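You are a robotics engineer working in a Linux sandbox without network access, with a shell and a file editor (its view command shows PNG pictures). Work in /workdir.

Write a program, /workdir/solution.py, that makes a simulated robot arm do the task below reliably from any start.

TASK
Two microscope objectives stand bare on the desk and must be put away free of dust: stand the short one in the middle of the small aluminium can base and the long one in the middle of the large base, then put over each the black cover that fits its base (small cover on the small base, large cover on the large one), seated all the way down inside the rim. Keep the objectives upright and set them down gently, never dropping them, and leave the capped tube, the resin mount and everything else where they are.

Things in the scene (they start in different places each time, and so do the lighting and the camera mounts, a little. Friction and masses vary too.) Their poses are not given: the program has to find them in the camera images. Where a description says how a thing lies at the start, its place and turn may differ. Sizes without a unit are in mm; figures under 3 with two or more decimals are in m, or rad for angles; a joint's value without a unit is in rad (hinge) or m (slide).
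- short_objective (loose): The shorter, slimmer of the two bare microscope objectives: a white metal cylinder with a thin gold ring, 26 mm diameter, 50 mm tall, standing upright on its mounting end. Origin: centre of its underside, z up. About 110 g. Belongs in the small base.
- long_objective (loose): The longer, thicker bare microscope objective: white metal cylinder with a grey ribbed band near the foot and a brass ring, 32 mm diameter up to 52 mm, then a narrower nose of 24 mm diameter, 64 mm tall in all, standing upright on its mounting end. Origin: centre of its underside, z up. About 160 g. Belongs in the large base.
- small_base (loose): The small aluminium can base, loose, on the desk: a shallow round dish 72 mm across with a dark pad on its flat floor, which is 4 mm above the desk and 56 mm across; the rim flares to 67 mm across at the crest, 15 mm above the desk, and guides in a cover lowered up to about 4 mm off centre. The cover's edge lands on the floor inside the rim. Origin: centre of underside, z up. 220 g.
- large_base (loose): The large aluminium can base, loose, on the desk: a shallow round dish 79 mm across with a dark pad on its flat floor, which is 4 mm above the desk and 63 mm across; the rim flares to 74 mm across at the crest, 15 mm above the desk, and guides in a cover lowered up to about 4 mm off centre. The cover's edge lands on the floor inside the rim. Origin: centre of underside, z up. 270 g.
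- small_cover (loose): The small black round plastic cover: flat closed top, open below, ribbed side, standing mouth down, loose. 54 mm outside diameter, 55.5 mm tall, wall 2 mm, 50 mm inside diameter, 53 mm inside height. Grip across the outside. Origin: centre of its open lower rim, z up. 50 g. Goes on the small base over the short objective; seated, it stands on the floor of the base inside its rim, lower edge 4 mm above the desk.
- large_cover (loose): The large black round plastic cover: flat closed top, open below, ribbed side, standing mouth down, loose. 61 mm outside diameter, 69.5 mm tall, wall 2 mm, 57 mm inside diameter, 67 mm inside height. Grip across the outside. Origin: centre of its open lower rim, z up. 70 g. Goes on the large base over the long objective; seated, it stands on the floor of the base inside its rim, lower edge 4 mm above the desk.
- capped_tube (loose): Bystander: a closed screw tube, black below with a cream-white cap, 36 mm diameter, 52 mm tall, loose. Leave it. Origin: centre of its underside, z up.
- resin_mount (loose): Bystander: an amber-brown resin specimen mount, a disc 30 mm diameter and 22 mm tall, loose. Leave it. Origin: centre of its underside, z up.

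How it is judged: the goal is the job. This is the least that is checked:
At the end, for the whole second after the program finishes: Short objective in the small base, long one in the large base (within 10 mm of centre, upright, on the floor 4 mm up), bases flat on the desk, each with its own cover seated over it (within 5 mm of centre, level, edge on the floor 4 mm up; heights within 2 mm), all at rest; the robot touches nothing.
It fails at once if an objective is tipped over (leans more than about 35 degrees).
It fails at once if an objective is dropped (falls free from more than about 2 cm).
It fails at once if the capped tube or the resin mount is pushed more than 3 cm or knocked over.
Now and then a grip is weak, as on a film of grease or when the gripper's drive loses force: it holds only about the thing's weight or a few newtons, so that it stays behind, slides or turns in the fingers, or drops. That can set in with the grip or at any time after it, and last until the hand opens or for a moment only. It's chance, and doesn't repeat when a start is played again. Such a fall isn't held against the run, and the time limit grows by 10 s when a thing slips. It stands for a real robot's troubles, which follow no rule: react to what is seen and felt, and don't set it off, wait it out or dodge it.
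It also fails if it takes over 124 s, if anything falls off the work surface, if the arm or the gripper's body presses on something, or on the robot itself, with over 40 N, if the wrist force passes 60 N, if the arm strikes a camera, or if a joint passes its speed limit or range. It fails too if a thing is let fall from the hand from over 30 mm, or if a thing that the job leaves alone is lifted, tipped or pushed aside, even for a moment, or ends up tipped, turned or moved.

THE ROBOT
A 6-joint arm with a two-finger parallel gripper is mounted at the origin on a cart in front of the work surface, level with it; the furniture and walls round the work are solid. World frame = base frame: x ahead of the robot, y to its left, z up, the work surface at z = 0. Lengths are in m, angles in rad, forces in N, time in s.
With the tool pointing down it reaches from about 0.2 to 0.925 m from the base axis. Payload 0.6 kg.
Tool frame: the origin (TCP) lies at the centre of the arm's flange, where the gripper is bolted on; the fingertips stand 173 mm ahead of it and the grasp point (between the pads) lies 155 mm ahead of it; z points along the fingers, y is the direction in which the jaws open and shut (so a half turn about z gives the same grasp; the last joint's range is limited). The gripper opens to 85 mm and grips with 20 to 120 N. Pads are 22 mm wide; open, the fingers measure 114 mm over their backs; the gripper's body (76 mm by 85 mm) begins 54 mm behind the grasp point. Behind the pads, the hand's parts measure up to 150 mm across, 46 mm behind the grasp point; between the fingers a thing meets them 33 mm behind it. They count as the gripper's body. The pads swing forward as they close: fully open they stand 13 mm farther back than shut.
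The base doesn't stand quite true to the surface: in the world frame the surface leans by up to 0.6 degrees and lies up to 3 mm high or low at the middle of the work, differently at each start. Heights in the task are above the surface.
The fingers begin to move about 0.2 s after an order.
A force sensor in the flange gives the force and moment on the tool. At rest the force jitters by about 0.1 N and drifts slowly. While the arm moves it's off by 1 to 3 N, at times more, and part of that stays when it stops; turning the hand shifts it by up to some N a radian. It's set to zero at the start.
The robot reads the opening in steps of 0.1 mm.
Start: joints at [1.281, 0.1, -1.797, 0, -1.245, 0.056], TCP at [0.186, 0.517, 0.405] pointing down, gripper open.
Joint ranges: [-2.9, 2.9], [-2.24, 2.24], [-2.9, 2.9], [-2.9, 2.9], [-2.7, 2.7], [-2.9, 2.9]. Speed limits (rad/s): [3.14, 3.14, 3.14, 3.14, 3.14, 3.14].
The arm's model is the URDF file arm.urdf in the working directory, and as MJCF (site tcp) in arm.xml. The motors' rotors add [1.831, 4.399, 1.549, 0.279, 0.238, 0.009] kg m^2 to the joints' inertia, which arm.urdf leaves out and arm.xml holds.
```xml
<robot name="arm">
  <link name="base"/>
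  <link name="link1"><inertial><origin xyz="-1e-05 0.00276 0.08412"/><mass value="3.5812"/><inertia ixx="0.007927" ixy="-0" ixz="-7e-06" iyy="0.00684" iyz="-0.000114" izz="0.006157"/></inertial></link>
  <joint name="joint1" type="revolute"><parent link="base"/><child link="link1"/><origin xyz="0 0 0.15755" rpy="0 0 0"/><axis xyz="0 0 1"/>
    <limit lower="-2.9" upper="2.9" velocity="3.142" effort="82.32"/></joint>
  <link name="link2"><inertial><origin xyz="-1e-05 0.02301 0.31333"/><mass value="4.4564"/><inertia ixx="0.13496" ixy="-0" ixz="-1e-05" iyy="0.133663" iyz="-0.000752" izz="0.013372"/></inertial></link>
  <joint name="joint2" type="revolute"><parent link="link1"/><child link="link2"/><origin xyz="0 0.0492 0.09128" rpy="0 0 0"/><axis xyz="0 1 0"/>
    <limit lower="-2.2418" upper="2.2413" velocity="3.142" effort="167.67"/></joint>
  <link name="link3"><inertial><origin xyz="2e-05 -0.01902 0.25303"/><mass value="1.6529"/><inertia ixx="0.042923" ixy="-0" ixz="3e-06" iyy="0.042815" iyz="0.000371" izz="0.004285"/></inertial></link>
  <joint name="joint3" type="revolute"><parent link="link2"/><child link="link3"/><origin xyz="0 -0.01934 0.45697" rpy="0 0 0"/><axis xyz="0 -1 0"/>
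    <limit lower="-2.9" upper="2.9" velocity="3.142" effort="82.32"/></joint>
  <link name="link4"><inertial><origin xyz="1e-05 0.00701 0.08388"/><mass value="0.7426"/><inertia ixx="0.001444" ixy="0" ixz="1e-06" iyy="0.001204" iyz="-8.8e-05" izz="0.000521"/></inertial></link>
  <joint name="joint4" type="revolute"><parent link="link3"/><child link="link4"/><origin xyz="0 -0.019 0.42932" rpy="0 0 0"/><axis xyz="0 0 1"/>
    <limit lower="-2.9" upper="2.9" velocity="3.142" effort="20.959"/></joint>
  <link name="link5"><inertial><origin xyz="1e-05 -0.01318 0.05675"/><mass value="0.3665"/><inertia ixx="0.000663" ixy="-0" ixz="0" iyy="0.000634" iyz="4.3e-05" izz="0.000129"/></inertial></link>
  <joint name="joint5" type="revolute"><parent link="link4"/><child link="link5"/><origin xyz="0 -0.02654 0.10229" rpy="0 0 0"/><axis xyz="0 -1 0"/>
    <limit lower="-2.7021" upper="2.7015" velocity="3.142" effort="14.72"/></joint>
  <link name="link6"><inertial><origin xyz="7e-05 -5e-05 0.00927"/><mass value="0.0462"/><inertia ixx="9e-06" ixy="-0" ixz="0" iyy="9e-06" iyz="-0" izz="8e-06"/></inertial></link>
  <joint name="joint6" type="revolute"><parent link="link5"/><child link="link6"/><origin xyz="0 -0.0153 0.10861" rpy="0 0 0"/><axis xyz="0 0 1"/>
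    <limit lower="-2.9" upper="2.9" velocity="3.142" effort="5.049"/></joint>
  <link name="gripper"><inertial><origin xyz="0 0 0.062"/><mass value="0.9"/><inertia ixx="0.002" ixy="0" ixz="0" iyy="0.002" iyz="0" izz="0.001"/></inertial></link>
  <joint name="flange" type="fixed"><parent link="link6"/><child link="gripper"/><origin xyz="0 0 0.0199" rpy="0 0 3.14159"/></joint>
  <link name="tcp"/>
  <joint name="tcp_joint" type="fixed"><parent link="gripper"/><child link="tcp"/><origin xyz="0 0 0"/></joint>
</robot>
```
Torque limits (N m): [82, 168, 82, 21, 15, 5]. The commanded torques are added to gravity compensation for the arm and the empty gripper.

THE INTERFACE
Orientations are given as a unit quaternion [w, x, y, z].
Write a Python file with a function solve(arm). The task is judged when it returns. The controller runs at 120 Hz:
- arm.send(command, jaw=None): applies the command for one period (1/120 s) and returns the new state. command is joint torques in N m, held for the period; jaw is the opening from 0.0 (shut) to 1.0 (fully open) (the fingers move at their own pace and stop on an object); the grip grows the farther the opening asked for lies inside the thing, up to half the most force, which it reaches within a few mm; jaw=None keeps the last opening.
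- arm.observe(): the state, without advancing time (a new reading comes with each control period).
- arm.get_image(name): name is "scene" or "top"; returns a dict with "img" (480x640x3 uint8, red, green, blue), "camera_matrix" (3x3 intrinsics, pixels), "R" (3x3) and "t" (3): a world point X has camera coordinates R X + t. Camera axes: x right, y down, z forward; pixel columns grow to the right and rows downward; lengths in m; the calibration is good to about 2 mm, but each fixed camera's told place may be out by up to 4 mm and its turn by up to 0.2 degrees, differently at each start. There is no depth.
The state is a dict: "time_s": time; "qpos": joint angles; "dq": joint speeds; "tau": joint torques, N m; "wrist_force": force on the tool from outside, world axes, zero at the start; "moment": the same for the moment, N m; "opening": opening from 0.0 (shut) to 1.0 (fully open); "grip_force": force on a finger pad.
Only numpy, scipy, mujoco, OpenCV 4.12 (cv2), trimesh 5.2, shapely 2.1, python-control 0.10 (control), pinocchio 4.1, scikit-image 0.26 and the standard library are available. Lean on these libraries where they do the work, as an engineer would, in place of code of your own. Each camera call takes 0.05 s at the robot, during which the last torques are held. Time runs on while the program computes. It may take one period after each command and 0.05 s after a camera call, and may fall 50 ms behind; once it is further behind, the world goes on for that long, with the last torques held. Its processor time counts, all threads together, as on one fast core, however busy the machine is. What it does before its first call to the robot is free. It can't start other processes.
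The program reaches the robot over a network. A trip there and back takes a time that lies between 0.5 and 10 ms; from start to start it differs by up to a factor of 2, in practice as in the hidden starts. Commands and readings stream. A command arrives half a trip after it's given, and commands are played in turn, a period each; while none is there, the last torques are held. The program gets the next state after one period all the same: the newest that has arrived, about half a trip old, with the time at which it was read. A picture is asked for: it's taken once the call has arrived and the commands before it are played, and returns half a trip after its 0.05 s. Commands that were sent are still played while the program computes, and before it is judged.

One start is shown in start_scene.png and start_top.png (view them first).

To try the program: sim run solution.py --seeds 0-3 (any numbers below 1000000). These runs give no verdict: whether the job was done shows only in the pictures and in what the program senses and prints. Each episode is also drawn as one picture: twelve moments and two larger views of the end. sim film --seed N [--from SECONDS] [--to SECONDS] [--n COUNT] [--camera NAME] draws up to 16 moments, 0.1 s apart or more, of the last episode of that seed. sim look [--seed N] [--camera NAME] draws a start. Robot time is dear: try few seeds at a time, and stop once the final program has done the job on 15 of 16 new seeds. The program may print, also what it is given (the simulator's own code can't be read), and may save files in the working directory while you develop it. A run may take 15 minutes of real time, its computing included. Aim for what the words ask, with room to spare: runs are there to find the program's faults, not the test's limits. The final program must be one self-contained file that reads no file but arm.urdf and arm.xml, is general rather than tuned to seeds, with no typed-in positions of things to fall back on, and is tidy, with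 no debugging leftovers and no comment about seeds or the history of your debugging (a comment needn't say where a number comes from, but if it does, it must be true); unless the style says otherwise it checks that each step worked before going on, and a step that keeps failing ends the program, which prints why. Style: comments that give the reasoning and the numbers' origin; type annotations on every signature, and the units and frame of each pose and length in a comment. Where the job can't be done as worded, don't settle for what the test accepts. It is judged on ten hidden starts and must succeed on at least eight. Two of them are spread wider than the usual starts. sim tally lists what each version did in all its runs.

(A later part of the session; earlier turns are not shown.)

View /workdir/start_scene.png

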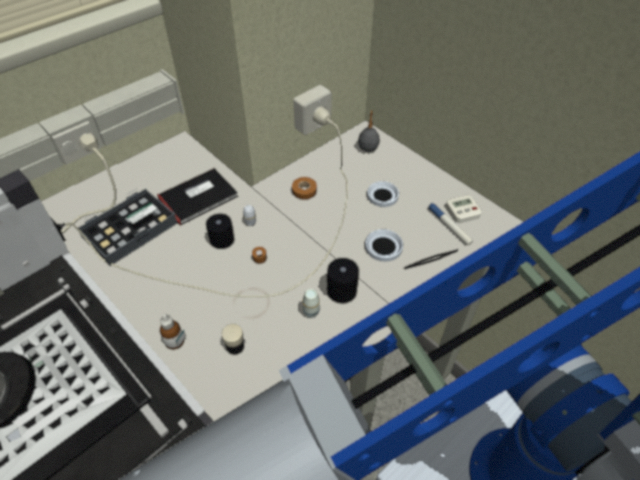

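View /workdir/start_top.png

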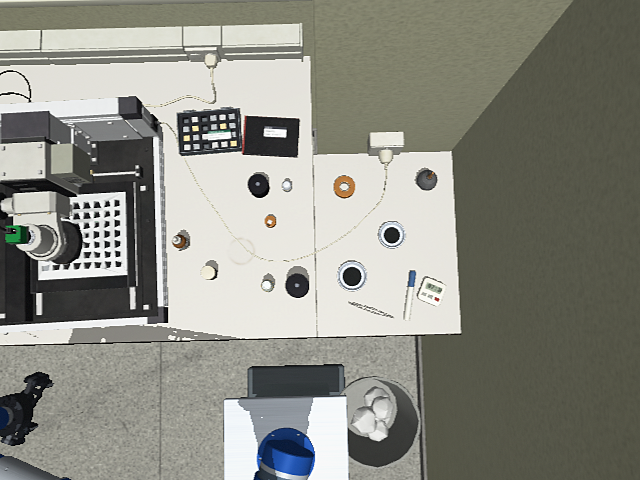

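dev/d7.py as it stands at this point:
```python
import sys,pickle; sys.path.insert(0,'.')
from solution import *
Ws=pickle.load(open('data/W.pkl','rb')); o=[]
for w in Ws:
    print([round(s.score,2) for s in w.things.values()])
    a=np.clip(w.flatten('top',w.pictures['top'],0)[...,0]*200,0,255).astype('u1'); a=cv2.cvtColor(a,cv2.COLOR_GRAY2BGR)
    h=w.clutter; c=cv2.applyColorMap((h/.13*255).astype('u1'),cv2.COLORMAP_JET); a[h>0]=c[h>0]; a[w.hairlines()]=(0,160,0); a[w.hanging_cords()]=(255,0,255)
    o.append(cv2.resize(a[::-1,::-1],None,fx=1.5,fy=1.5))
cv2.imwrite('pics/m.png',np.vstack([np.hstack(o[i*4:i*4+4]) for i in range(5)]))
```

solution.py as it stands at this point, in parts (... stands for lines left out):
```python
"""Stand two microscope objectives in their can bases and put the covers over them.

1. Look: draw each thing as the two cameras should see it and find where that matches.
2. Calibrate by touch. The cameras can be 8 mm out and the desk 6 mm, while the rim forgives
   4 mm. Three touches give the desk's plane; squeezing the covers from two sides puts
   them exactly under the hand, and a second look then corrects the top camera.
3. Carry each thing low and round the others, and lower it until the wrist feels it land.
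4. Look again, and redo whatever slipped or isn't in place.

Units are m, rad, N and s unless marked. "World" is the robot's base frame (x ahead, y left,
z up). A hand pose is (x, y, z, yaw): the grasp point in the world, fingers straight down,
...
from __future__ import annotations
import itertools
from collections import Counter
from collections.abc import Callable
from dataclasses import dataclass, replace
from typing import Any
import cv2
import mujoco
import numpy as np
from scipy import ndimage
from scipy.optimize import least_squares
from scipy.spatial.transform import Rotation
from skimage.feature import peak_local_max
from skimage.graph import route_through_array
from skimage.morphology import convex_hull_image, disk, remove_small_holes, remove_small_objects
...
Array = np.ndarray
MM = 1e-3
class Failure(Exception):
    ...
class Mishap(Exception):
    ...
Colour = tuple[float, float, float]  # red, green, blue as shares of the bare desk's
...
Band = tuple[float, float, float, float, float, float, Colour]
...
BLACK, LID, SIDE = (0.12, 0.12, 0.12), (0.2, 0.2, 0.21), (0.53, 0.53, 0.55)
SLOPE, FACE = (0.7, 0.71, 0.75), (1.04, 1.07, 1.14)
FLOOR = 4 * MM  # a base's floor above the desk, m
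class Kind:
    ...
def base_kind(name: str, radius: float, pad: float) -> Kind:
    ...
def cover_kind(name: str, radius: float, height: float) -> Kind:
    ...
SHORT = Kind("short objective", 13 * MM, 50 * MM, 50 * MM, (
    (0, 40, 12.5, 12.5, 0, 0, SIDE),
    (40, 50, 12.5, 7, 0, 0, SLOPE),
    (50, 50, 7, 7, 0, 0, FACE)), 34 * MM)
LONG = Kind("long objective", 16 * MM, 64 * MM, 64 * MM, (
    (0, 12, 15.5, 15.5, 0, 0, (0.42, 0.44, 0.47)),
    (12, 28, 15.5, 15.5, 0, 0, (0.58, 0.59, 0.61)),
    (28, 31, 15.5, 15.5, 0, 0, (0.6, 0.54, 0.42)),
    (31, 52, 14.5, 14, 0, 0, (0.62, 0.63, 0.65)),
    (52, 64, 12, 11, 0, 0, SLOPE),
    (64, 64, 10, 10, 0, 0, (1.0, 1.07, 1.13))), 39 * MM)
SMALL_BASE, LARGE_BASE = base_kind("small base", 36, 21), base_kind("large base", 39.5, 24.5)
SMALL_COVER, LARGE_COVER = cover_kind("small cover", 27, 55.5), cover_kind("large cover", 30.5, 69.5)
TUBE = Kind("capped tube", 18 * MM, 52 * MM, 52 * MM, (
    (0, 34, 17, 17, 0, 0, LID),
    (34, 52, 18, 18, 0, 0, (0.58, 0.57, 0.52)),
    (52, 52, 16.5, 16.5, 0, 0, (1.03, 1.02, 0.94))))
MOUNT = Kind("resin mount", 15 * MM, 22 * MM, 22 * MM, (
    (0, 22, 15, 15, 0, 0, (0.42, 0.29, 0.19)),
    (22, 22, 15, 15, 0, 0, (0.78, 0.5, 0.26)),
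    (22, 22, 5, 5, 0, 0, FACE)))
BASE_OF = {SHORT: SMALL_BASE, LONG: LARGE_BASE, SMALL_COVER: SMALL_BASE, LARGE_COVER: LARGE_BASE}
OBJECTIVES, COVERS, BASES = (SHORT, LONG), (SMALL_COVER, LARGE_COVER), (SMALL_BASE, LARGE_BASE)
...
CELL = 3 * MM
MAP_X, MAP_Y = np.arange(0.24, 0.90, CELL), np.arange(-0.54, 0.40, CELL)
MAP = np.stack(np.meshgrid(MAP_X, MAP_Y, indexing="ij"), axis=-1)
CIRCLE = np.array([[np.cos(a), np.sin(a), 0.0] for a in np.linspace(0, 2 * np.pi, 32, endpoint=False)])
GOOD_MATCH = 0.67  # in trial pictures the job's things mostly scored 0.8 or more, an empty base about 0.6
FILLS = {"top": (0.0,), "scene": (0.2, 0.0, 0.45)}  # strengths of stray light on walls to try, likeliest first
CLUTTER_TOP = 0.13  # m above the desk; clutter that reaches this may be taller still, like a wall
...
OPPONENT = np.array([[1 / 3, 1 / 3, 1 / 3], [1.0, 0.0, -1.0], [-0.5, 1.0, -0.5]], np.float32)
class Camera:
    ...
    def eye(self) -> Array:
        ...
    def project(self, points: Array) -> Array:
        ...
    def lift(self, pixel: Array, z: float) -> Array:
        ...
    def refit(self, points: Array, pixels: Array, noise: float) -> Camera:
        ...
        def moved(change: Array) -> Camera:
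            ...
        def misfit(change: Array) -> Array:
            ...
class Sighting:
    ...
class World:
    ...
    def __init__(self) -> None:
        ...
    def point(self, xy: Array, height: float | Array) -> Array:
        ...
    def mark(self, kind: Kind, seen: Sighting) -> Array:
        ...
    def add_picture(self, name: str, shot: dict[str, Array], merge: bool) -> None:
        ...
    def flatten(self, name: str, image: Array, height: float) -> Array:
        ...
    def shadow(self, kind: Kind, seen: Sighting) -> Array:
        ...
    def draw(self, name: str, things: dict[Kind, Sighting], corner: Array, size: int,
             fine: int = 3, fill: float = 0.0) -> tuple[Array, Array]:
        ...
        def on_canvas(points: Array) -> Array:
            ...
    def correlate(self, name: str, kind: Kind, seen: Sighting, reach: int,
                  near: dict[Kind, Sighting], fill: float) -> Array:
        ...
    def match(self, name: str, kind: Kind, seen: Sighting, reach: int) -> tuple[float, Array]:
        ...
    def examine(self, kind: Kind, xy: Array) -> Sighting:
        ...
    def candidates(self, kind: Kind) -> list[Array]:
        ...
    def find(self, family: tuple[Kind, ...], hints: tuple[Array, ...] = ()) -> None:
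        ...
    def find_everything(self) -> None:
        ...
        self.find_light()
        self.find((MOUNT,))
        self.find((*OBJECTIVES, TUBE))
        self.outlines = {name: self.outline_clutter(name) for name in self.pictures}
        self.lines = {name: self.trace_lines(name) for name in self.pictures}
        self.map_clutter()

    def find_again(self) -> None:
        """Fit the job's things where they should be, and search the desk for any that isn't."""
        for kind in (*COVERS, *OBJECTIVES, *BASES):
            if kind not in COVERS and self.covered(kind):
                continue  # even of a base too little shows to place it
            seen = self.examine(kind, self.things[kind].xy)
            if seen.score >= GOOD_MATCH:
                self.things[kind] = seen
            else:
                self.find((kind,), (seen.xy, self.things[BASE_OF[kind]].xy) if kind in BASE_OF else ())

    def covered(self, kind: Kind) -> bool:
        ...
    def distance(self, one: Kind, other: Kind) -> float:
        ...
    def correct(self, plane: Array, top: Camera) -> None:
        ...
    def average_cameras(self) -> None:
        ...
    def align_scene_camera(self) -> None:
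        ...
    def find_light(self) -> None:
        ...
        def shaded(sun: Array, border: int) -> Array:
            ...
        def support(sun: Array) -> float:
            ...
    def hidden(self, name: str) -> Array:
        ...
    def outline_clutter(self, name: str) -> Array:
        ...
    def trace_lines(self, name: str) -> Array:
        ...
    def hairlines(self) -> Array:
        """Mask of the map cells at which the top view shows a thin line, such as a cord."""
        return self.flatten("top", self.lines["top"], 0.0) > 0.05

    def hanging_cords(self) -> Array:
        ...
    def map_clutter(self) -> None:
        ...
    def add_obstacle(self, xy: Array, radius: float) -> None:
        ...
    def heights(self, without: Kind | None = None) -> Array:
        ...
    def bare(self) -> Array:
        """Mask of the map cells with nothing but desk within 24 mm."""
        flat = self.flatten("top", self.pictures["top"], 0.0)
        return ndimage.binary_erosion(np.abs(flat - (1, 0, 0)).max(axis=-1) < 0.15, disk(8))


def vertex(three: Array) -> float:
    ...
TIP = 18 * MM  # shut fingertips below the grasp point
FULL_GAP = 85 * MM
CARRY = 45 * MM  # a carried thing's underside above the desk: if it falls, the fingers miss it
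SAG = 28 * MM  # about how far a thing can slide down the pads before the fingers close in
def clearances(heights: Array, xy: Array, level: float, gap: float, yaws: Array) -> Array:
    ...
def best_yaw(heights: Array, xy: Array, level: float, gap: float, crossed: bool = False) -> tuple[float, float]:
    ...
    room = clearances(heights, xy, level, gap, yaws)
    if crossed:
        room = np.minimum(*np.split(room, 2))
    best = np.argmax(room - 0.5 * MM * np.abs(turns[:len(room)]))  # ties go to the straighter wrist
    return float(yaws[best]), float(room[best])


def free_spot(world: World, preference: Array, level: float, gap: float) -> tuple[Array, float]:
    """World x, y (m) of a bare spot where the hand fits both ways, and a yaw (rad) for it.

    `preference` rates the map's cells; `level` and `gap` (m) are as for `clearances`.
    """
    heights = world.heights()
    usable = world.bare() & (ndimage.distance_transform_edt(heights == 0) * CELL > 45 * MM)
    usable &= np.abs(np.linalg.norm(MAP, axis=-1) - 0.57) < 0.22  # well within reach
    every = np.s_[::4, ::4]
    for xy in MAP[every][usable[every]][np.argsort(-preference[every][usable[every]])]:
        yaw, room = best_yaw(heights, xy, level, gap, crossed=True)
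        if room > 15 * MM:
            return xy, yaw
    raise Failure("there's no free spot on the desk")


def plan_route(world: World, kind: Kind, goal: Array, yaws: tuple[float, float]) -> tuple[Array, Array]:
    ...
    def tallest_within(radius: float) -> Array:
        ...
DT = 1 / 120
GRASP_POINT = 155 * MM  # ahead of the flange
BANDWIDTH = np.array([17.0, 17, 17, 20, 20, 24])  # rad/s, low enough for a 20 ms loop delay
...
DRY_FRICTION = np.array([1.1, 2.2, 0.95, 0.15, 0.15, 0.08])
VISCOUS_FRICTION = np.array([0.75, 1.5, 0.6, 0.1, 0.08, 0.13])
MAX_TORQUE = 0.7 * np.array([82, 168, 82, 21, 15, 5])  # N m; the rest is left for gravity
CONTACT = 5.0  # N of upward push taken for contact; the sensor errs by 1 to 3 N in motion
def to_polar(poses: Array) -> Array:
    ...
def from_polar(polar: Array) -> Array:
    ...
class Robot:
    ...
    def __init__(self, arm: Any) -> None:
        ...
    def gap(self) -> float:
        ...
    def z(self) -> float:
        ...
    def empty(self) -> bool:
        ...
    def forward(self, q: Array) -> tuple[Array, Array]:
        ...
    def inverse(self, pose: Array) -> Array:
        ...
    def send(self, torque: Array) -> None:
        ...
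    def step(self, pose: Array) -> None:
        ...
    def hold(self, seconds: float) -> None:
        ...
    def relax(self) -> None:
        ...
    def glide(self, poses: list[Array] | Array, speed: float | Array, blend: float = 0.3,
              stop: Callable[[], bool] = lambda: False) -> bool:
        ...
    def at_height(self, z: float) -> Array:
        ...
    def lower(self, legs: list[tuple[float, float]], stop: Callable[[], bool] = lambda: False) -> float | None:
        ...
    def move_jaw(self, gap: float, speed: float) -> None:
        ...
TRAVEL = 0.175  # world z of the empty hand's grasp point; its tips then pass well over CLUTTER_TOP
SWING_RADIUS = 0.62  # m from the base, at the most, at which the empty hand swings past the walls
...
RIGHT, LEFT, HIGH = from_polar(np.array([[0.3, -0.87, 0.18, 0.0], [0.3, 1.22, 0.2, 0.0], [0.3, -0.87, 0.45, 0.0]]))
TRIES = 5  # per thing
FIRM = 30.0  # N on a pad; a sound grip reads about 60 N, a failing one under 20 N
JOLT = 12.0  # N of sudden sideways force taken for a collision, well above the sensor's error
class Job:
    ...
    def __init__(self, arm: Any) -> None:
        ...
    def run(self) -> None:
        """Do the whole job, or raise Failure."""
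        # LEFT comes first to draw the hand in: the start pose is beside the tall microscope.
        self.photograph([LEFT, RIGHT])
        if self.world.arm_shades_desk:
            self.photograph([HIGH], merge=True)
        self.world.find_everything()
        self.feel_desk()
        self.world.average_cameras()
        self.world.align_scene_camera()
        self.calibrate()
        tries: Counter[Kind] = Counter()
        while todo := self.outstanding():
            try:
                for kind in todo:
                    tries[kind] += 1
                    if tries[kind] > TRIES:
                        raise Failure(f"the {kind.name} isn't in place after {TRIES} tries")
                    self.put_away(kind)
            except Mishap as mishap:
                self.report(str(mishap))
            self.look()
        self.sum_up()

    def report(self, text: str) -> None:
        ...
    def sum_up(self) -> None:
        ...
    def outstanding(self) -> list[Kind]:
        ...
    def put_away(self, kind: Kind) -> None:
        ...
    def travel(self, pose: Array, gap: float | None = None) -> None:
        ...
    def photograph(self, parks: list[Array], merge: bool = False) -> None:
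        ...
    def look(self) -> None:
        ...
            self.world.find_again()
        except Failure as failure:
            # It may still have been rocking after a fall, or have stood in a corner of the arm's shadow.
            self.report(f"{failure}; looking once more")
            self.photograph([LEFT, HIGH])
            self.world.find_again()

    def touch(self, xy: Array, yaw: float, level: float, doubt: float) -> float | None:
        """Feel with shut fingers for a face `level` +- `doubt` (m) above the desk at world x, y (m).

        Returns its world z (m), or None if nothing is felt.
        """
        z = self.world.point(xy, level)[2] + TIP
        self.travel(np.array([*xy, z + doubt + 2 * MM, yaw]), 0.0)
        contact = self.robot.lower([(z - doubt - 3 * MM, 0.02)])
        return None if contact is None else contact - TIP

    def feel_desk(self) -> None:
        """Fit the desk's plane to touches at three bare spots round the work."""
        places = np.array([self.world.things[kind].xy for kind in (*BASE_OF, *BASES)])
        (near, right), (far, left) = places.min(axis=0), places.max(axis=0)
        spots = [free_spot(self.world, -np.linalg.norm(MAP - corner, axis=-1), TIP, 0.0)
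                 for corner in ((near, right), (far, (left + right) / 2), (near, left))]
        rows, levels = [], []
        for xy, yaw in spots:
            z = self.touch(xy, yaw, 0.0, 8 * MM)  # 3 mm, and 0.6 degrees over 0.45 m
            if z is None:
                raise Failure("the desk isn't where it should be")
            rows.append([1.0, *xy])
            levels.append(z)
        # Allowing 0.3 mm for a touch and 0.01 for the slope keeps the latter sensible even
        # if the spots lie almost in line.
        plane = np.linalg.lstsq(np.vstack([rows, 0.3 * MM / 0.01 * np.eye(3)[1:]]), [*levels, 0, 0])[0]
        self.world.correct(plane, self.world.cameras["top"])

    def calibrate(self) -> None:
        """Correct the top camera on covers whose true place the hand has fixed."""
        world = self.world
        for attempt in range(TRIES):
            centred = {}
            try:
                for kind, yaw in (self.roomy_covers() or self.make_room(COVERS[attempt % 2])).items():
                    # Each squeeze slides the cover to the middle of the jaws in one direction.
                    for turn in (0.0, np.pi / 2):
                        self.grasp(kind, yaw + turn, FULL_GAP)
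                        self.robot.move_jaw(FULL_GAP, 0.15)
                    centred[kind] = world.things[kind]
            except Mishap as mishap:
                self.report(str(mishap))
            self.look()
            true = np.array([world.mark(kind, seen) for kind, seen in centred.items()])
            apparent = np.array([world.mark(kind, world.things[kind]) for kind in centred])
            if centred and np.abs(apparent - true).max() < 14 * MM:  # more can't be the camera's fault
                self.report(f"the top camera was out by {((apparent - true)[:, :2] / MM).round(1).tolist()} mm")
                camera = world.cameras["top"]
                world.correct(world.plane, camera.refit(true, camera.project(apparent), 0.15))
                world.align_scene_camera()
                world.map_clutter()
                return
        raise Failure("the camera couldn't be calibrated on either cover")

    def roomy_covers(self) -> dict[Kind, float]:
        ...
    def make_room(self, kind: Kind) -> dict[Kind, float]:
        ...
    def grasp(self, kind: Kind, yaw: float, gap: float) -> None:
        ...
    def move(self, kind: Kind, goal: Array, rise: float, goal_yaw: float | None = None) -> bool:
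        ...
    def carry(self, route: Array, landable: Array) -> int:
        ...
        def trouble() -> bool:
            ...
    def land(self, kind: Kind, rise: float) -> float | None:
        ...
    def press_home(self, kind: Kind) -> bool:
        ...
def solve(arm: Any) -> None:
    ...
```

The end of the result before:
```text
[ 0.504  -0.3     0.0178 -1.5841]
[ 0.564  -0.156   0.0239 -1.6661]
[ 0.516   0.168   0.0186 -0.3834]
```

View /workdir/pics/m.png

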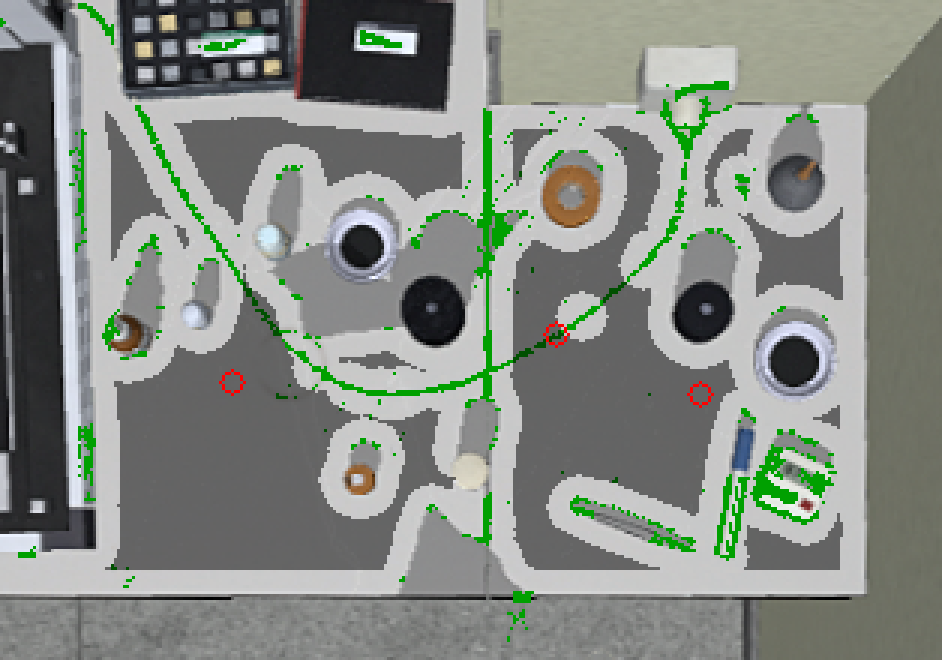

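```bash
cd /workdir; python - <<'E'
s=open('solution.py').read()
def rep(a,b):
    global s
    assert s.count(a)>=1,a
    s=s.replace(a,b)
def between(a,b,new):
    global s
    i=s.index(a); j=s.index(b,i) if b else len(s); s=s[:i]+new+s[j:]
rep('''        return ndimage.binary_erosion(np.abs(flat - (1, 0, 0)).max(axis=-1) < 0.15, disk(8))''','''        plain = (np.abs(flat - (1, 0, 0)).max(axis=-1) < 0.15) & ~self.hairlines()
        return ndimage.binary_erosion(plain, disk(8))''')
rep('''        return self.flatten("top", self.lines["top"], 0.0) > 0.05''','''        lines = self.flatten("top", self.lines["top"], 0.0) > 0.05
        return remove_small_objects(lines, max_size=1, connectivity=2)''')
between("    def feel_desk(","    def calibrate(",'''    def feel_desk(self) -> None:
        """Fit the desk's plane to touches at bare spots round the work."""
        world = self.world
        places = np.array([world.things[kind].xy for kind in (*BASE_OF, *BASES)])
        middle, half = (places.max(axis=0) + places.min(axis=0)) / 2, np.maximum(np.ptp(places, axis=0) / 2, 0.12)
        points: list[Array] = []
        # Three corners would do and the fourth checks them. If they disagree, one was on
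        # something unseen, and a fifth touch in the middle tells which.
        for corner in ((-1, -1), (1, -1), (1, 1), (-1, 1), (0, 0)):
            preference = -np.linalg.norm(MAP - (middle + half * corner), axis=-1)
            for point in points:
                preference[np.linalg.norm(MAP - point[:2], axis=-1) < 0.12] -= 1
            self.robot.relax()
            xy, yaw = free_spot(world, preference, TIP, 0.0)
            z = self.touch(xy, yaw, 0.0, 8 * MM)  # 3 mm, and 0.6 degrees over 0.45 m
            if z is None:
                raise Failure("the desk isn't where it should be")
            points.append(np.append(xy, z))
            fits = [fit_plane(np.array(four)) for four in itertools.combinations(points, 4)]
            if good := [fit for fit in fits if fit[1] < 0.4 * MM]:
                world.correct(min(good, key=lambda fit: fit[1])[0], world.cameras["top"])
                return
        raise Failure("the touches on the desk don't lie in a plane")

''')
rep('''def free_spot(''','''def fit_plane(points: Array) -> tuple[Array, float]:
    """The plane z = plane . (1, x, y) through world points (m), and the largest misfit (m)."""
    rows = np.column_stack([np.ones(len(points)), points[:, :2]])
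    plane = np.linalg.lstsq(rows, points[:, 2])[0]
    return plane, float(np.abs(rows @ plane - points[:, 2]).max())


def free_spot(''')
rep("Three touches give","Four touches give")
rep('''    def find_again(self) -> None:
        """Fit the job's things where they should be, and search the desk for any that isn't."""
        for kind in (*COVERS, *OBJECTIVES, *BASES):''','''    def find_again(self, kinds: tuple[Kind, ...]) -> None:
        """Fit things where they should be, and search round about for any that isn't there."""
        for kind in kinds:''')
between("    def look(","    def touch(",'''    def look(self, covers_only: bool) -> None:
        """Get out of the way and find the job's things again, or only the covers."""
        kinds = COVERS if covers_only else (*COVERS, *OBJECTIVES, *BASES)
        self.travel(RIGHT)
        # The black covers show well enough in the arm's shadow; the pale objectives don't.
        self.photograph([RIGHT, LEFT, HIGH] if self.world.arm_shades_desk and not covers_only else [RIGHT])
        try:
            self.world.find_again(kinds)
        except Failure as failure:
            # It may still have been rocking after a fall, or have stood at the edge of the arm's shadow.
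            self.report(f"{failure}; looking once more")
            self.photograph([LEFT, HIGH])
            self.world.find_again(kinds)

''')
rep('''            self.look()
        self.sum_up()''','''            self.look(covers_only=self.seated == set(COVERS))
        self.sum_up()''')
rep("            self.look()\n            true","            self.look(covers_only=True)\n            true")
open('solution.py','w').write(s)
E
cat > dev/d11.py <<'E'
import sys,pickle,time; sys.path.insert(0,'.')
from solution import *
class R:
    def relax(s): pass
for i,w in enumerate(pickle.load(open('data/W.pkl','rb'))):
    w.things={K:w.things[K] for K in (*COVERS,*BASES,MOUNT,*OBJECTIVES,TUBE)}
    j=Job.__new__(Job); j.world=w; j.robot=R(); P=[]
    def touch(xy,*a): P.append(xy.round(2).tolist()); return .002+.005*xy[0]+(.005 if len(P)==i%5 else 0)
    j.touch=touch; t=time.time(); j.feel_desk(); print(P,w.plane.round(4),round(time.time()-t,2))
E
python dev/d11.py; awk 'length>120' solution.py; sim run solution.py --seeds 205
```

```text
[[0.46, -0.29], [0.54, -0.19], [0.7, 0.16], [0.46, 0.18]] [0.002 0.005 0.   ] 0.17
[[0.4, -0.29], [0.56, -0.22], [0.65, 0.23], [0.46, 0.18], [0.54, 0.01]] [0.002 0.005 0.   ] 0.18
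[[0.47, -0.29], [0.56, -0.2], [0.7, 0.17], [0.55, 0.16], [0.48, -0.05]] [0.002 0.005 0.   ] 0.34
[[0.41, -0.28], [0.59, -0.37], [0.65, 0.22], [0.48, 0.04], [0.55, -0.06]] [0.002 0.005 0.   ] 0.25
[[0.41, -0.29], [0.7, -0.05], [0.66, 0.23], [0.4, 0.2], [0.54, 0.01]] [ 0.002  0.005 -0.   ] 0.27
[[0.41, -0.29], [0.53, -0.17], [0.7, 0.17], [0.42, 0.16]] [0.002 0.005 0.   ] 0.23
[[0.4, -0.29], [0.58, -0.23], [0.7, 0.13], [0.38, 0.02], [0.58, -0.06]] [0.002 0.005 0.   ] 0.4
[[0.4, -0.29], [0.6, -0.25], [0.71, 0.18], [0.41, 0.16], [0.59, -0.06]] [ 0.002  0.005 -0.   ] 0.24
[[0.41, -0.29], [0.53, -0.17], [0.68, 0.17], [0.54, 0.16], [0.55, -0.05]] [ 0.002  0.005 -0.   ] 0.33
[[0.38, -0.05], [0.59, -0.12], [0.56, 0.16], [0.41, 0.12], [0.55, 0.04]] [0.002 0.005 0.   ] 0.33
[[0.4, -0.28], [0.6, -0.29], [0.7, 0.14], [0.41, 0.14]] [0.002 0.005 0.   ] 0.17
[[0.41, -0.29], [0.59, -0.26], [0.68, 0.17], [0.43, 0.19], [0.54, -0.05]] [0.002 0.005 0.   ] 0.14
[[0.4, -0.29], [0.58, -0.12], [0.67, 0.24], [0.4, 0.22], [0.54, 0.0]] [0.002 0.005 0.   ] 0.33
[[0.4, -0.29], [0.6, -0.34], [0.68, 0.04], [0.44, 0.06], [0.6, -0.06]] [0.002 0.005 0.   ] 0.22
[[0.41, -0.26], [0.68, -0.05], [0.68, 0.17], [0.43, 0.22], [0.54, -0.04]] [ 0.002  0.005 -0.   ] 0.23
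[[0.58, -0.12], [0.68, -0.05], [0.7, 0.07], [0.47, 0.13]] [ 0.002  0.005 -0.   ] 0.41
[[0.38, -0.12], [0.62, -0.28], [0.7, 0.14], [0.43, 0.22], [0.58, -0.12]] [0.002 0.005 0.   ] 0.17
[[0.38, -0.14], [0.62, -0.28], [0.7, 0.14], [0.43, 0.22], [0.58, -0.12]] [ 0.002  0.005 -0.   ] 0.15
[[0.5, -0.3], [0.54, -0.18], [0.71, 0.18], [0.47, 0.2], [0.46, -0.01]] [ 0.002  0.005 -0.   ] 0.21
[[0.38, -0.29], [0.52, -0.32], [0.67, 0.16], [0.37, 0.2], [0.5, -0.12]] [ 0.002  0.005 -0.   ] 0.2
seed 205: ran (103.51 s, 3.23 s of it while the program computed)
  peaks (forces smoothed over 0.04 s; joint_speed as a share of its limit): {'wrist_N': 8.52, 'joint_speed': 0.61}
  printed:
    [ 41.5 s] the top camera was out by [[0.5, -0.4], [1.3, 0.1]] mm
    [ 50.4 s] short objective set down +0.2 mm high
    [ 61.1 s] long objective set down +0.4 mm high
    [ 72.3 s] the grip weakened
    [ 74.1 s] the small cover was put down on the way
    [ 90.5 s] small cover set down +0.5 mm high
    [100.3 s] large cover set down +0.7 mm high
    [102.1 s] done; last seen off centre: short objective 1.7 mm, long objective 1.9 mm, small cover 1.5 mm, large cover 0.8 mm
    [102.1 s] the capped tube is seen 0.1 mm from its first place
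    [102.1 s] the resin mount is seen 0.2 mm from its first place
seed 205 drawn, picture: /workdir/pics/film_50_205.png
1 run
```

```bash
cd /workdir; python - <<'E'
import pickle,cv2,numpy as np
L,I=pickle.load(open('data/log_164213.pkl','rb'))
a=cv2.resize(I[2][1]['img'][60:340,0:210],None,fx=4,fy=4,interpolation=2); b=cv2.resize(I[3][1]['img'][130:410,0:210],None,fx=4,fy=4,interpolation=2)
cv2.imwrite('pics/m.png',np.hstack([a,b])[...,::-1])
E
```

View /workdir/pics/m.png

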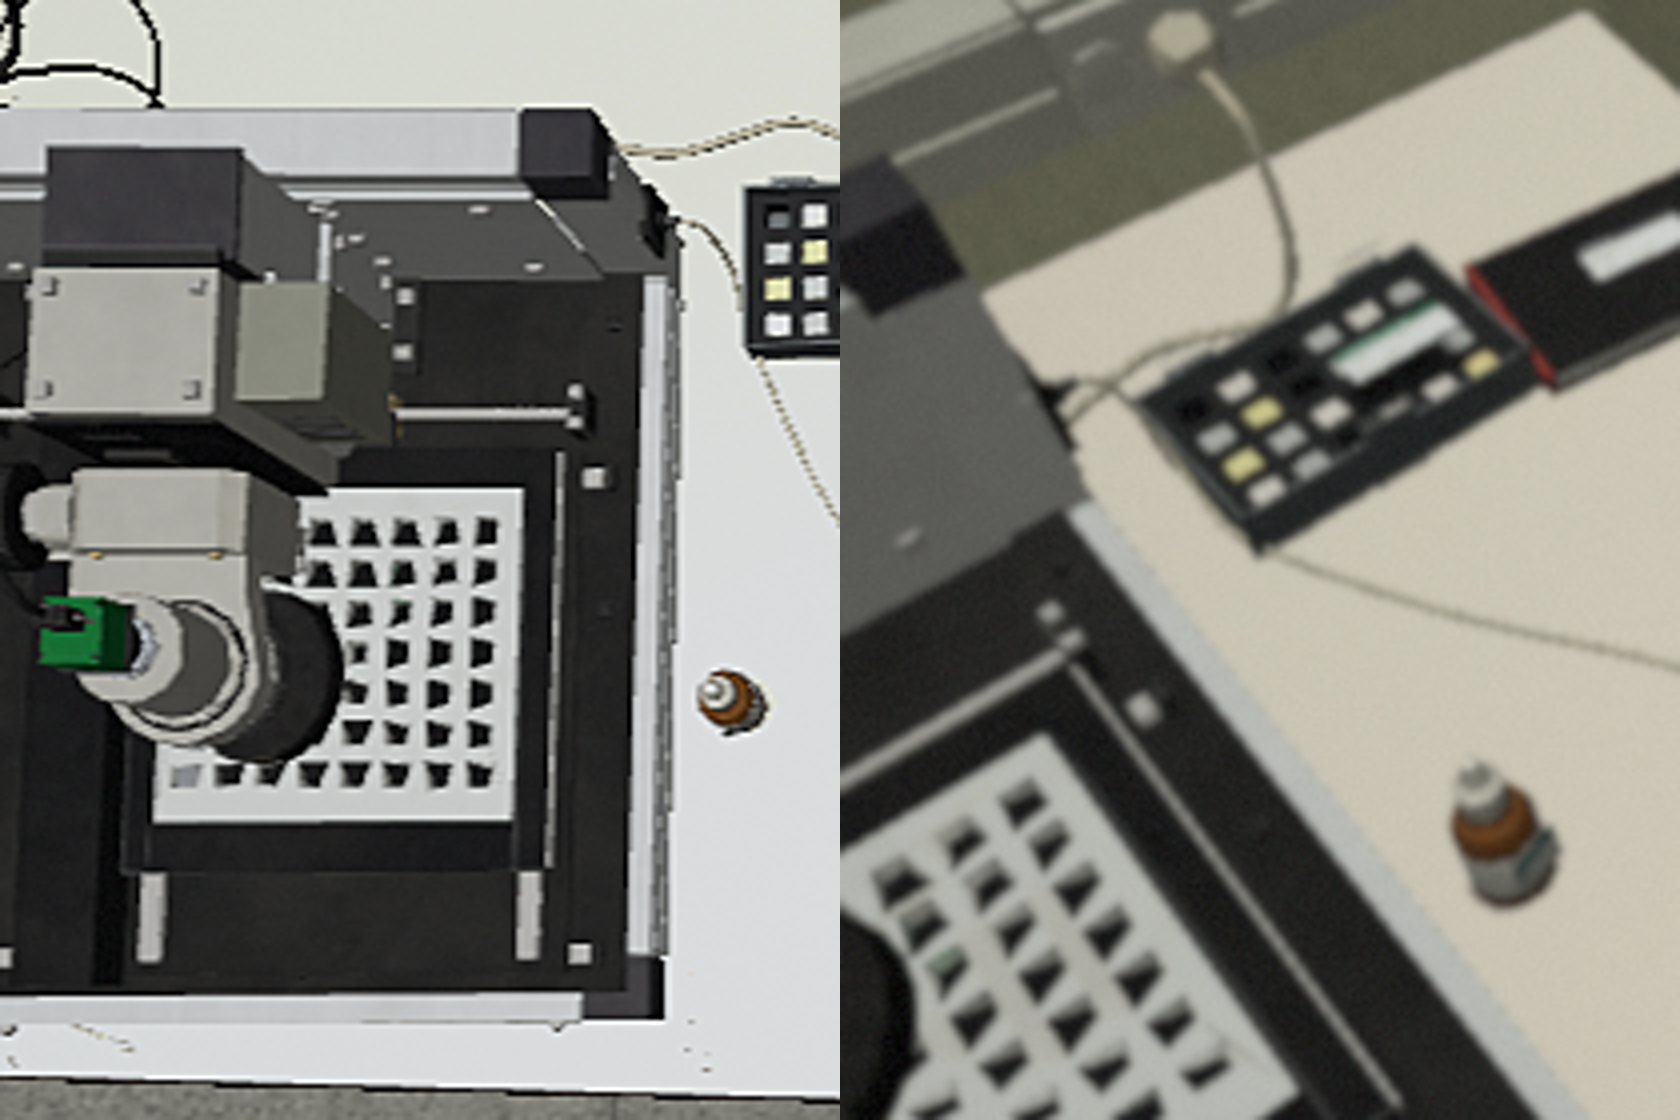

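```bash
cd /workdir; sed -i 's/The cameras can be 8 mm out and the desk 6 mm, while/The cameras can be 9 mm out and the desk 6 mm, while/' solution.py; sed -n '285,600p' solution.py; python -m pyflakes solution.py 2>&1 | head
```

```text
                  near: dict[Kind, Sighting], fill: float) -> Array:
        """Correlation of a picture with a thing drawn among those `near`, for shifts of +- `reach` pixels."""
        camera = self.cameras[name]
        middle = self.point(seen.xy, seen.rise + kind.height / 2)
        scale = camera.K[0, 0] / (camera.R @ middle + camera.t)[2]  # pixels per m
        half = int(np.hypot(kind.radius, kind.height / 2) * scale) + 3
        centre = np.rint(camera.project(middle))
        drawing, owner = self.draw(name, {kind: seen, **near}, centre - half, 2 * half + 1, fill=fill)
        if name == "scene":
            drawing = cv2.GaussianBlur(drawing, (0, 0), 1.2)  # that camera is out of focus
        # Compare the thing and a narrow border, which keeps most of its shadow out, and
        # skip its neighbours: they would match by themselves. Only its own base is a backdrop.
        others = [i for i, other in enumerate(near, 1) if other is not BASE_OF.get(kind)]
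        mask = ndimage.binary_dilation(owner == 0, iterations=2) & ~ndimage.binary_dilation(np.isin(owner, others))
        if mask.sum() < 20:
            return np.zeros((2 * reach + 1,) * 2)
        window = cv2.getRectSubPix(self.pictures[name], (2 * (half + reach) + 1,) * 2, tuple(centre))
        weights = mask.astype(np.float32)
        pattern = (drawing - drawing[mask].mean(axis=0)) * weights[..., None]
        means = cv2.filter2D(window, -1, weights / weights.sum())[half:-half, half:-half]
        power = cv2.matchTemplate((window ** 2).sum(axis=2), weights / weights.sum(), cv2.TM_CCORR)
        # The added variance keeps faint stains on the bare desk from matching anything well.
        variance = np.maximum(power - (means ** 2).sum(axis=2), 0) + 0.05 ** 2
        norm = np.sqrt(variance * weights.sum() * (pattern ** 2).sum())
        return cv2.matchTemplate(window, pattern, cv2.TM_CCORR) / norm

    def match(self, name: str, kind: Kind, seen: Sighting, reach: int) -> tuple[float, Array]:
        """The best correlation within `reach` pixels, and the pixel of the thing's mark there."""
        near = {k: s for k, s in self.things.items() if k is not kind and np.linalg.norm(s.xy - seen.xy) < 0.11}
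        scores = max((self.correlate(name, kind, seen, reach + 1, near, fill) for fill in FILLS[name]), key=np.max)
        row, col = np.add(np.unravel_index(scores[1:-1, 1:-1].argmax(), (2 * reach + 1,) * 2), 1)
        shift = np.array([col + vertex(scores[row, col - 1:col + 2]), row + vertex(scores[row - 1:row + 2, col])])
        return float(scores[row, col]), self.cameras[name].project(self.mark(kind, seen)) + shift - reach - 1

    def examine(self, kind: Kind, xy: Array) -> Sighting:
        """Fit a thing near world x, y (m): the sharp top view places it, both judge it."""
        base = self.things.get(BASE_OF.get(kind))
        inside = base is not None and np.linalg.norm(base.xy - xy) < 0.02
        seen = Sighting(xy, FLOOR if inside else 0.0)
        for reach in (3, 1):
            top_score, pixel = self.match("top", kind, seen, reach)
            seen = replace(seen, xy=self.cameras["top"].lift(pixel, self.mark(kind, seen)[2]))
        scene_score, pixel = self.match("scene", kind, seen, self.slack)
        return replace(seen, score=(top_score + scene_score) / 2, scene_pixel=pixel)

    def candidates(self, kind: Kind) -> list[Array]:
        """World x, y (m) of the few free spots that look most like a thing in both views."""
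        total = np.zeros(MAP.shape[:2], np.float32)
        # The angle of view changes over the desk, so each tile of the map gets its own drawing.
        for rows, cols in itertools.product(np.array_split(range(len(MAP_X)), 3), np.array_split(range(len(MAP_Y)), 4)):
            tile = np.ix_(rows, cols)
            seen = Sighting(MAP[tile].mean(axis=(0, 1)))
            for name, camera in self.cameras.items():
                shifts = camera.project(self.point(MAP[tile], kind.height / 2))
                shifts -= camera.project(self.point(seen.xy, kind.height / 2))
                reach = int(np.abs(shifts).max()) + 1
                scores = self.correlate(name, kind, seen, reach, {}, FILLS[name][0])
                if name == "scene":
                    scores = ndimage.maximum_filter(scores, 2 * self.slack + 1)
                total[tile] += cv2.remap(scores, (shifts + reach).astype(np.float32), None, cv2.INTER_LINEAR)
        for other, seen in self.things.items():
            if other is not kind and other is not BASE_OF.get(kind):
                total[np.linalg.norm(MAP - seen.xy, axis=-1) < other.radius + kind.radius - CELL] = 0
        if kind in self.things:  # if it has slipped and still stands, it can't have gone far
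            total[np.linalg.norm(MAP - self.things[kind].xy, axis=-1) > 0.08] = 0
        return [MAP[i, j] for i, j in peak_local_max(total, min_distance=7, num_peaks=6)]

    def find(self, family: tuple[Kind, ...], hints: tuple[Array, ...] = ()) -> None:
        """Search the desk for look-alikes and give each the spot that suits them all best.

        `hints` are further spots to try, world x, y (m).
        """
        options = [[self.examine(kind, xy) for xy in (*self.candidates(kind), *hints)] for kind in family]
        choices = [choice for choice in itertools.product(*options)
                   if all(np.linalg.norm(a.xy - b.xy) > 25 * MM for a, b in itertools.combinations(choice, 2))]
        best = max(choices, key=lambda choice: sum(seen.score for seen in choice), default=())
        for kind, seen in itertools.zip_longest(family, best):
            # A doubtful bystander is still better avoided than ignored.
            if seen is None or (seen.score < GOOD_MATCH and kind not in (TUBE, MOUNT)):
                raise Failure(f"the {kind.name} isn't to be seen standing upright on the desk")
            self.things[kind] = seen

    def find_everything(self) -> None:
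        """First look: the dark, plain things come first and help with the pale ones."""
        self.find(COVERS)
        self.find(BASES)
        self.align_scene_camera()
        self.find_light()
        self.find((MOUNT,))
        self.find((*OBJECTIVES, TUBE))
        self.outlines = {name: self.outline_clutter(name) for name in self.pictures}
        self.lines = {name: self.trace_lines(name) for name in self.pictures}
        self.map_clutter()

    def find_again(self, kinds: tuple[Kind, ...]) -> None:
        """Fit things where they should be, and search round about for any that isn't there."""
        for kind in kinds:
            if kind not in COVERS and self.covered(kind):
                continue  # even of a base too little shows to place it
            seen = self.examine(kind, self.things[kind].xy)
            if seen.score >= GOOD_MATCH:
                self.things[kind] = seen
            else:
                self.find((kind,), (seen.xy, self.things[BASE_OF[kind]].xy) if kind in BASE_OF else ())

    def covered(self, kind: Kind) -> bool:
        """Whether the middle of an objective or a base is under a cover."""
        return any(self.distance(kind, cover) < cover.radius for cover in COVERS)

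    def distance(self, one: Kind, other: Kind) -> float:
        """Distance (m) between the axes of two things."""
        return float(np.linalg.norm(self.things[one].xy - self.things[other].xy))

    def correct(self, plane: Array, top: Camera) -> None:
        """Adopt a better desk plane and top camera, and move the things to where they then are."""
        pixels = {kind: self.cameras["top"].project(self.mark(kind, seen)) for kind, seen in self.things.items()}
        self.plane, self.cameras["top"] = plane, top
        for kind, seen in self.things.items():
            self.things[kind] = replace(seen, xy=top.lift(pixels[kind], self.mark(kind, seen)[2]))

    def average_cameras(self) -> None:
        """Move the top camera halfway to agreeing with the scene one: their errors are independent."""
        sightings = [(self.mark(kind, self.things[kind]), self.things[kind].scene_pixel) for kind in (*COVERS, *BASES)]
        by_top = np.array([mark for mark, _ in sightings])
        by_scene = np.array([[*self.told["scene"].lift(pixel, mark[2]), mark[2]] for mark, pixel in sightings])
        top = self.cameras["top"]
        self.correct(self.plane, top.refit((by_top + by_scene) / 2, top.project(by_top), 0.5))

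    def align_scene_camera(self) -> None:
        """Bring the scene camera into line with the top one, on the things found so far."""
        marks = np.array([self.mark(kind, seen) for kind, seen in self.things.items()])
        pixels = np.array([seen.scene_pixel for seen in self.things.values()])
        self.cameras["scene"] = self.told["scene"].refit(marks, pixels, 0.7)
        self.slack = 3

    def find_light(self) -> None:
        """Work out the light's direction and the shadows' depth from the things found so far."""
        light, exposed = {}, {}
        for name, picture in self.pictures.items():
            light[name] = self.flatten(name, picture, 0.0)[..., 0]
            exposed[name] = (self.flatten(name, self.hidden(name), 0.0) == 0) & (light[name] > 0.4)

        def shaded(sun: Array, border: int) -> Array:
            """Mask of the map cells in the things' shadows, widened by `border` cells."""
            canvas = np.zeros(MAP.shape[:2], np.uint8)
            for kind, seen in self.things.items():
                ends = (seen.xy + np.outer([0, kind.height], sun) - MAP[0, 0])[:, ::-1] / CELL
                cv2.line(canvas, *np.rint(ends).astype(int).tolist(), 1, round(2 * kind.radius / CELL) + 2 * border)
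            return canvas.view(bool)

        # A cell votes for a shadow where it's over 12 % darker than the desk, else against.
        votes = sum(np.clip(0.88 - light[name], -0.12, 0.12) * exposed[name] for name in light)

        def support(sun: Array) -> float:
            """Votes just inside the outline, less darkness just outside: that's some larger shadow."""
            shadow = shaded(sun, 0)
            return votes[shadow & ~shaded(sun, -3)].sum() - votes[shaded(sun, 3) & ~shadow].clip(min=0).sum()

        for step, count in ((0.12, 12), (0.04, 3)):  # coarsely, then finely
            offsets = itertools.product(range(-count, count + 1), repeat=2)
            self.sun = max(self.sun + step * np.array(list(offsets)), key=support)
        for name in light:
            samples = light[name][shaded(self.sun, 0) & exposed[name]]
            self.shade[name] = float(np.median(samples)) if len(samples) > 10 else 1.0

    def hidden(self, name: str) -> Array:
        """Mask of the pixels of a camera's picture that the known things take up, with a border."""
        rows, cols = self.pictures[name].shape[:2]
        _, owner = self.draw(name, self.things, np.zeros(2), cols, fine=1)
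        return ndimage.binary_dilation(owner[:rows] >= 0, iterations=2).astype(np.uint8)

    def outline_clutter(self, name: str) -> Array:
        """Mask of the pixels of a camera's picture that may show something solid but unknown."""
        picture = self.pictures[name]
        light, tint = picture[..., 0], np.hypot(picture[..., 1], picture[..., 2])
        not_desk = (light < 0.85) | (tint > 0.06)  # lit desk measured over 0.93 and under 0.04
        if name == "top":
            # Shadows are grey and lie over 40 % of the way from the darkest black to the desk.
            black = np.percentile(self.flatten(name, picture, 0.0)[..., 0], 2)
            mask = (light < black + 0.4 * (1 - black)) | (tint > 0.2)
            # A well-lit wall passes for a shadow but for its breadth (31 pixels are 80 mm).
            mask |= cv2.morphologyEx(not_desk.astype(np.uint8), cv2.MORPH_OPEN, np.ones((31, 31))) > 0
            mask &= ~ndimage.binary_dilation(self.hidden(name), iterations=2)
        else:
            mask = not_desk  # this view only limits the height, so be generous
        # Fill in pale caps and labels, and leave hairlines to `trace_lines`.
        mask = remove_small_holes(ndimage.binary_closing(mask, iterations=2), max_size=150)
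        return ndimage.binary_opening(mask, np.ones((3, 3))).astype(np.uint8)

    def trace_lines(self, name: str) -> Array:
        """Contrast of thin lines in a camera's picture; NaN where things or clutter hide the desk."""
        picture = self.pictures[name]
        if name == "top":
            contrast = picture - cv2.medianBlur(picture, 5)
            hidden = self.hidden(name) | self.outlines[name]
        else:
            contrast = cv2.GaussianBlur(picture, (0, 0), 0.8) - cv2.GaussianBlur(picture, (0, 0), 2.5)
            hidden = self.hidden(name)
        return np.where(ndimage.binary_dilation(hidden, iterations=2), np.nan, np.linalg.norm(contrast, axis=-1))

    def hairlines(self) -> Array:
        """Mask of the map cells at which the top view shows a thin line, such as a cord."""
        lines = self.flatten("top", self.lines["top"], 0.0) > 0.05
        return remove_small_objects(lines, max_size=1, connectivity=2)

    def hanging_cords(self) -> Array:
        """Mask of the map cells over which a cord may hang.

        A line lying on the desk shows at the same cells in both views; one that only the
        top view shows there is in the air, anywhere along that camera's line of sight.
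        """
        unseen = ndimage.binary_erosion(self.flatten("scene", self.lines["scene"], 0.0) < 0.014)
        pieces = ndimage.binary_closing(self.hairlines() & unseen, np.ones((3, 3)))
        pieces = remove_small_objects(pieces, max_size=7, connectivity=2)  # smaller ones are noise
        # It must hang from something: keep the pieces that come within 60 mm of a tall obstacle.
        by_wall = ndimage.distance_transform_edt(self.clutter < CLUTTER_TOP - MM) * CELL < 60 * MM
        cords = ndimage.binary_propagation(pieces & by_wall, np.ones((3, 3)), pieces)
        eye, mask = self.cameras["top"].eye, np.zeros(MAP.shape[:2], bool)
        for height in np.arange(0.0, CLUTTER_TOP, 10 * MM):
            xy = MAP[cords] + (eye[:2] - MAP[cords]) * height / eye[2]
            mask[tuple(np.rint((xy - MAP[0, 0]) / CELL).astype(int).T)] = True
        return mask

    def map_clutter(self) -> None:
        """Estimate the height of whatever else stands about, walls included.

        A spot in space can be solid only if it lies within the outlines in both views
        (a visual hull), so the heights err on the high side.
        """
        levels = np.arange(0.0, CLUTTER_TOP + MM, 10 * MM)
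        hull = np.array([self.flatten("top", self.outlines["top"], level)
                         & self.flatten("scene", self.outlines["scene"], level) for level in levels])
        parts, _ = ndimage.label(hull)
        # What floats or overhangs is a chance overlap of the two views.
        standing = np.isin(parts, parts[0][parts[0] > 0]) & hull[:3].any(axis=0)
        self.clutter = (standing * levels[:, None, None]).max(axis=0)
        self.clutter[self.hanging_cords()] = CLUTTER_TOP

    def add_obstacle(self, xy: Array, radius: float) -> None:
        """Put a tall obstacle of `radius` (m) on the map at world x, y (m)."""
        self.clutter[np.linalg.norm(MAP - xy, axis=-1) < radius] = CLUTTER_TOP

    def heights(self, without: Kind | None = None) -> Array:
        """Height (m) above the desk of everything on the map but one thing."""
        heights = self.clutter.copy()
        for kind, seen in self.things.items():
            if kind is not without:
                under = np.linalg.norm(MAP - seen.xy, axis=-1) < kind.radius + CELL / 2
                heights[under] = np.maximum(heights[under], seen.rise + kind.height)
        return heights

    def bare(self) -> Array:
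        """Mask of the map cells with nothing but desk within 24 mm."""
        flat = self.flatten("top", self.pictures["top"], 0.0)
        plain = (np.abs(flat - (1, 0, 0)).max(axis=-1) < 0.15) & ~self.hairlines()
        return ndimage.binary_erosion(plain, disk(8))


def vertex(three: Array) -> float:
    """Offset (samples) of the peak of the parabola through three neighbouring samples."""
    bend = three[0] - 2 * three[1] + three[2]
    return float(np.clip((three[0] - three[2]) / (2 * bend), -1, 1)) if bend < 0 else 0.0


# ---------------------------------------------------------------------------
# Planning
# ---------------------------------------------------------------------------

TIP = 18 * MM  # shut fingertips below the grasp point
FULL_GAP = 85 * MM
CARRY = 45 * MM  # a carried thing's underside above the desk: if it falls, the fingers miss it
SAG = 28 * MM  # about how far a thing can slide down the pads before the fingers close in


def clearances(heights: Array, xy: Array, level: float, gap: float, yaws: Array) -> Array:
    """Room (m) round the hand for each yaw (rad), negative where it would touch something.

    The grasp point is at world `xy` (m), `level` (m) above the desk, with the jaws `gap` (m)
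    apart; `heights` (m) are those of the obstacles on the map.
    """
    apart = np.linalg.norm(MAP - xy, axis=-1)
    # What stands right at xy is an objective, which the cover in the hand goes over.
    near = (heights > max(level - TIP - 4 * MM, 0)) & (apart > 25 * MM) & (apart < 0.12)
    offsets, above = MAP[near] - xy, heights[near, None] - level
    # The hand widens upward, so each obstacle meets it first with its top. From the task:
    # 22 mm pads and 14.5 mm fingers, then knuckles 32.5 mm beyond the pads, then the body.
    half_x = np.interp(above / MM, [10, 25, 48, 52], [12, 20, 20, 43]) * MM
    half_y = gap / 2 + np.interp(above / MM, [10, 40], [14.5, 32.5]) * MM
    half_y = np.where(above > 50 * MM, 75 * MM, half_y)
    out_x = np.abs(offsets @ [np.cos(yaws), np.sin(yaws)]) - half_x
    out_y = np.abs(offsets @ [-np.sin(yaws), np.cos(yaws)]) - half_y
    distance = np.hypot(np.maximum(out_x, 0), np.maximum(out_y, 0)) + np.minimum(np.maximum(out_x, out_y), 0)
    return distance.min(axis=0, initial=25 * MM)  # more room than this is worth nothing


def best_yaw(heights: Array, xy: Array, level: float, gap: float, crossed: bool = False) -> tuple[float, float]:
    """The roomiest yaw (rad) and its room (m); arguments as for `clearances`.

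    If `crossed`, that yaw and the one a quarter turn on must both be clear.
    """
    turns = np.radians(np.arange(-90, 90, 5))  # the grasp repeats after half a turn
    yaws = np.arctan2(xy[1], xy[0]) + turns
    room = clearances(heights, xy, level, gap, yaws)
    if crossed:
        room = np.minimum(*np.split(room, 2))
    best = np.argmax(room - 0.5 * MM * np.abs(turns[:len(room)]))  # ties go to the straighter wrist
    return float(yaws[best]), float(room[best])


def fit_plane(points: Array) -> tuple[Array, float]:
    """The plane z = plane . (1, x, y) through world points (m), and the largest misfit (m)."""
    rows = np.column_stack([np.ones(len(points)), points[:, :2]])
    plane = np.linalg.lstsq(rows, points[:, 2])[0]
    return plane, float(np.abs(rows @ plane - points[:, 2]).max())
```

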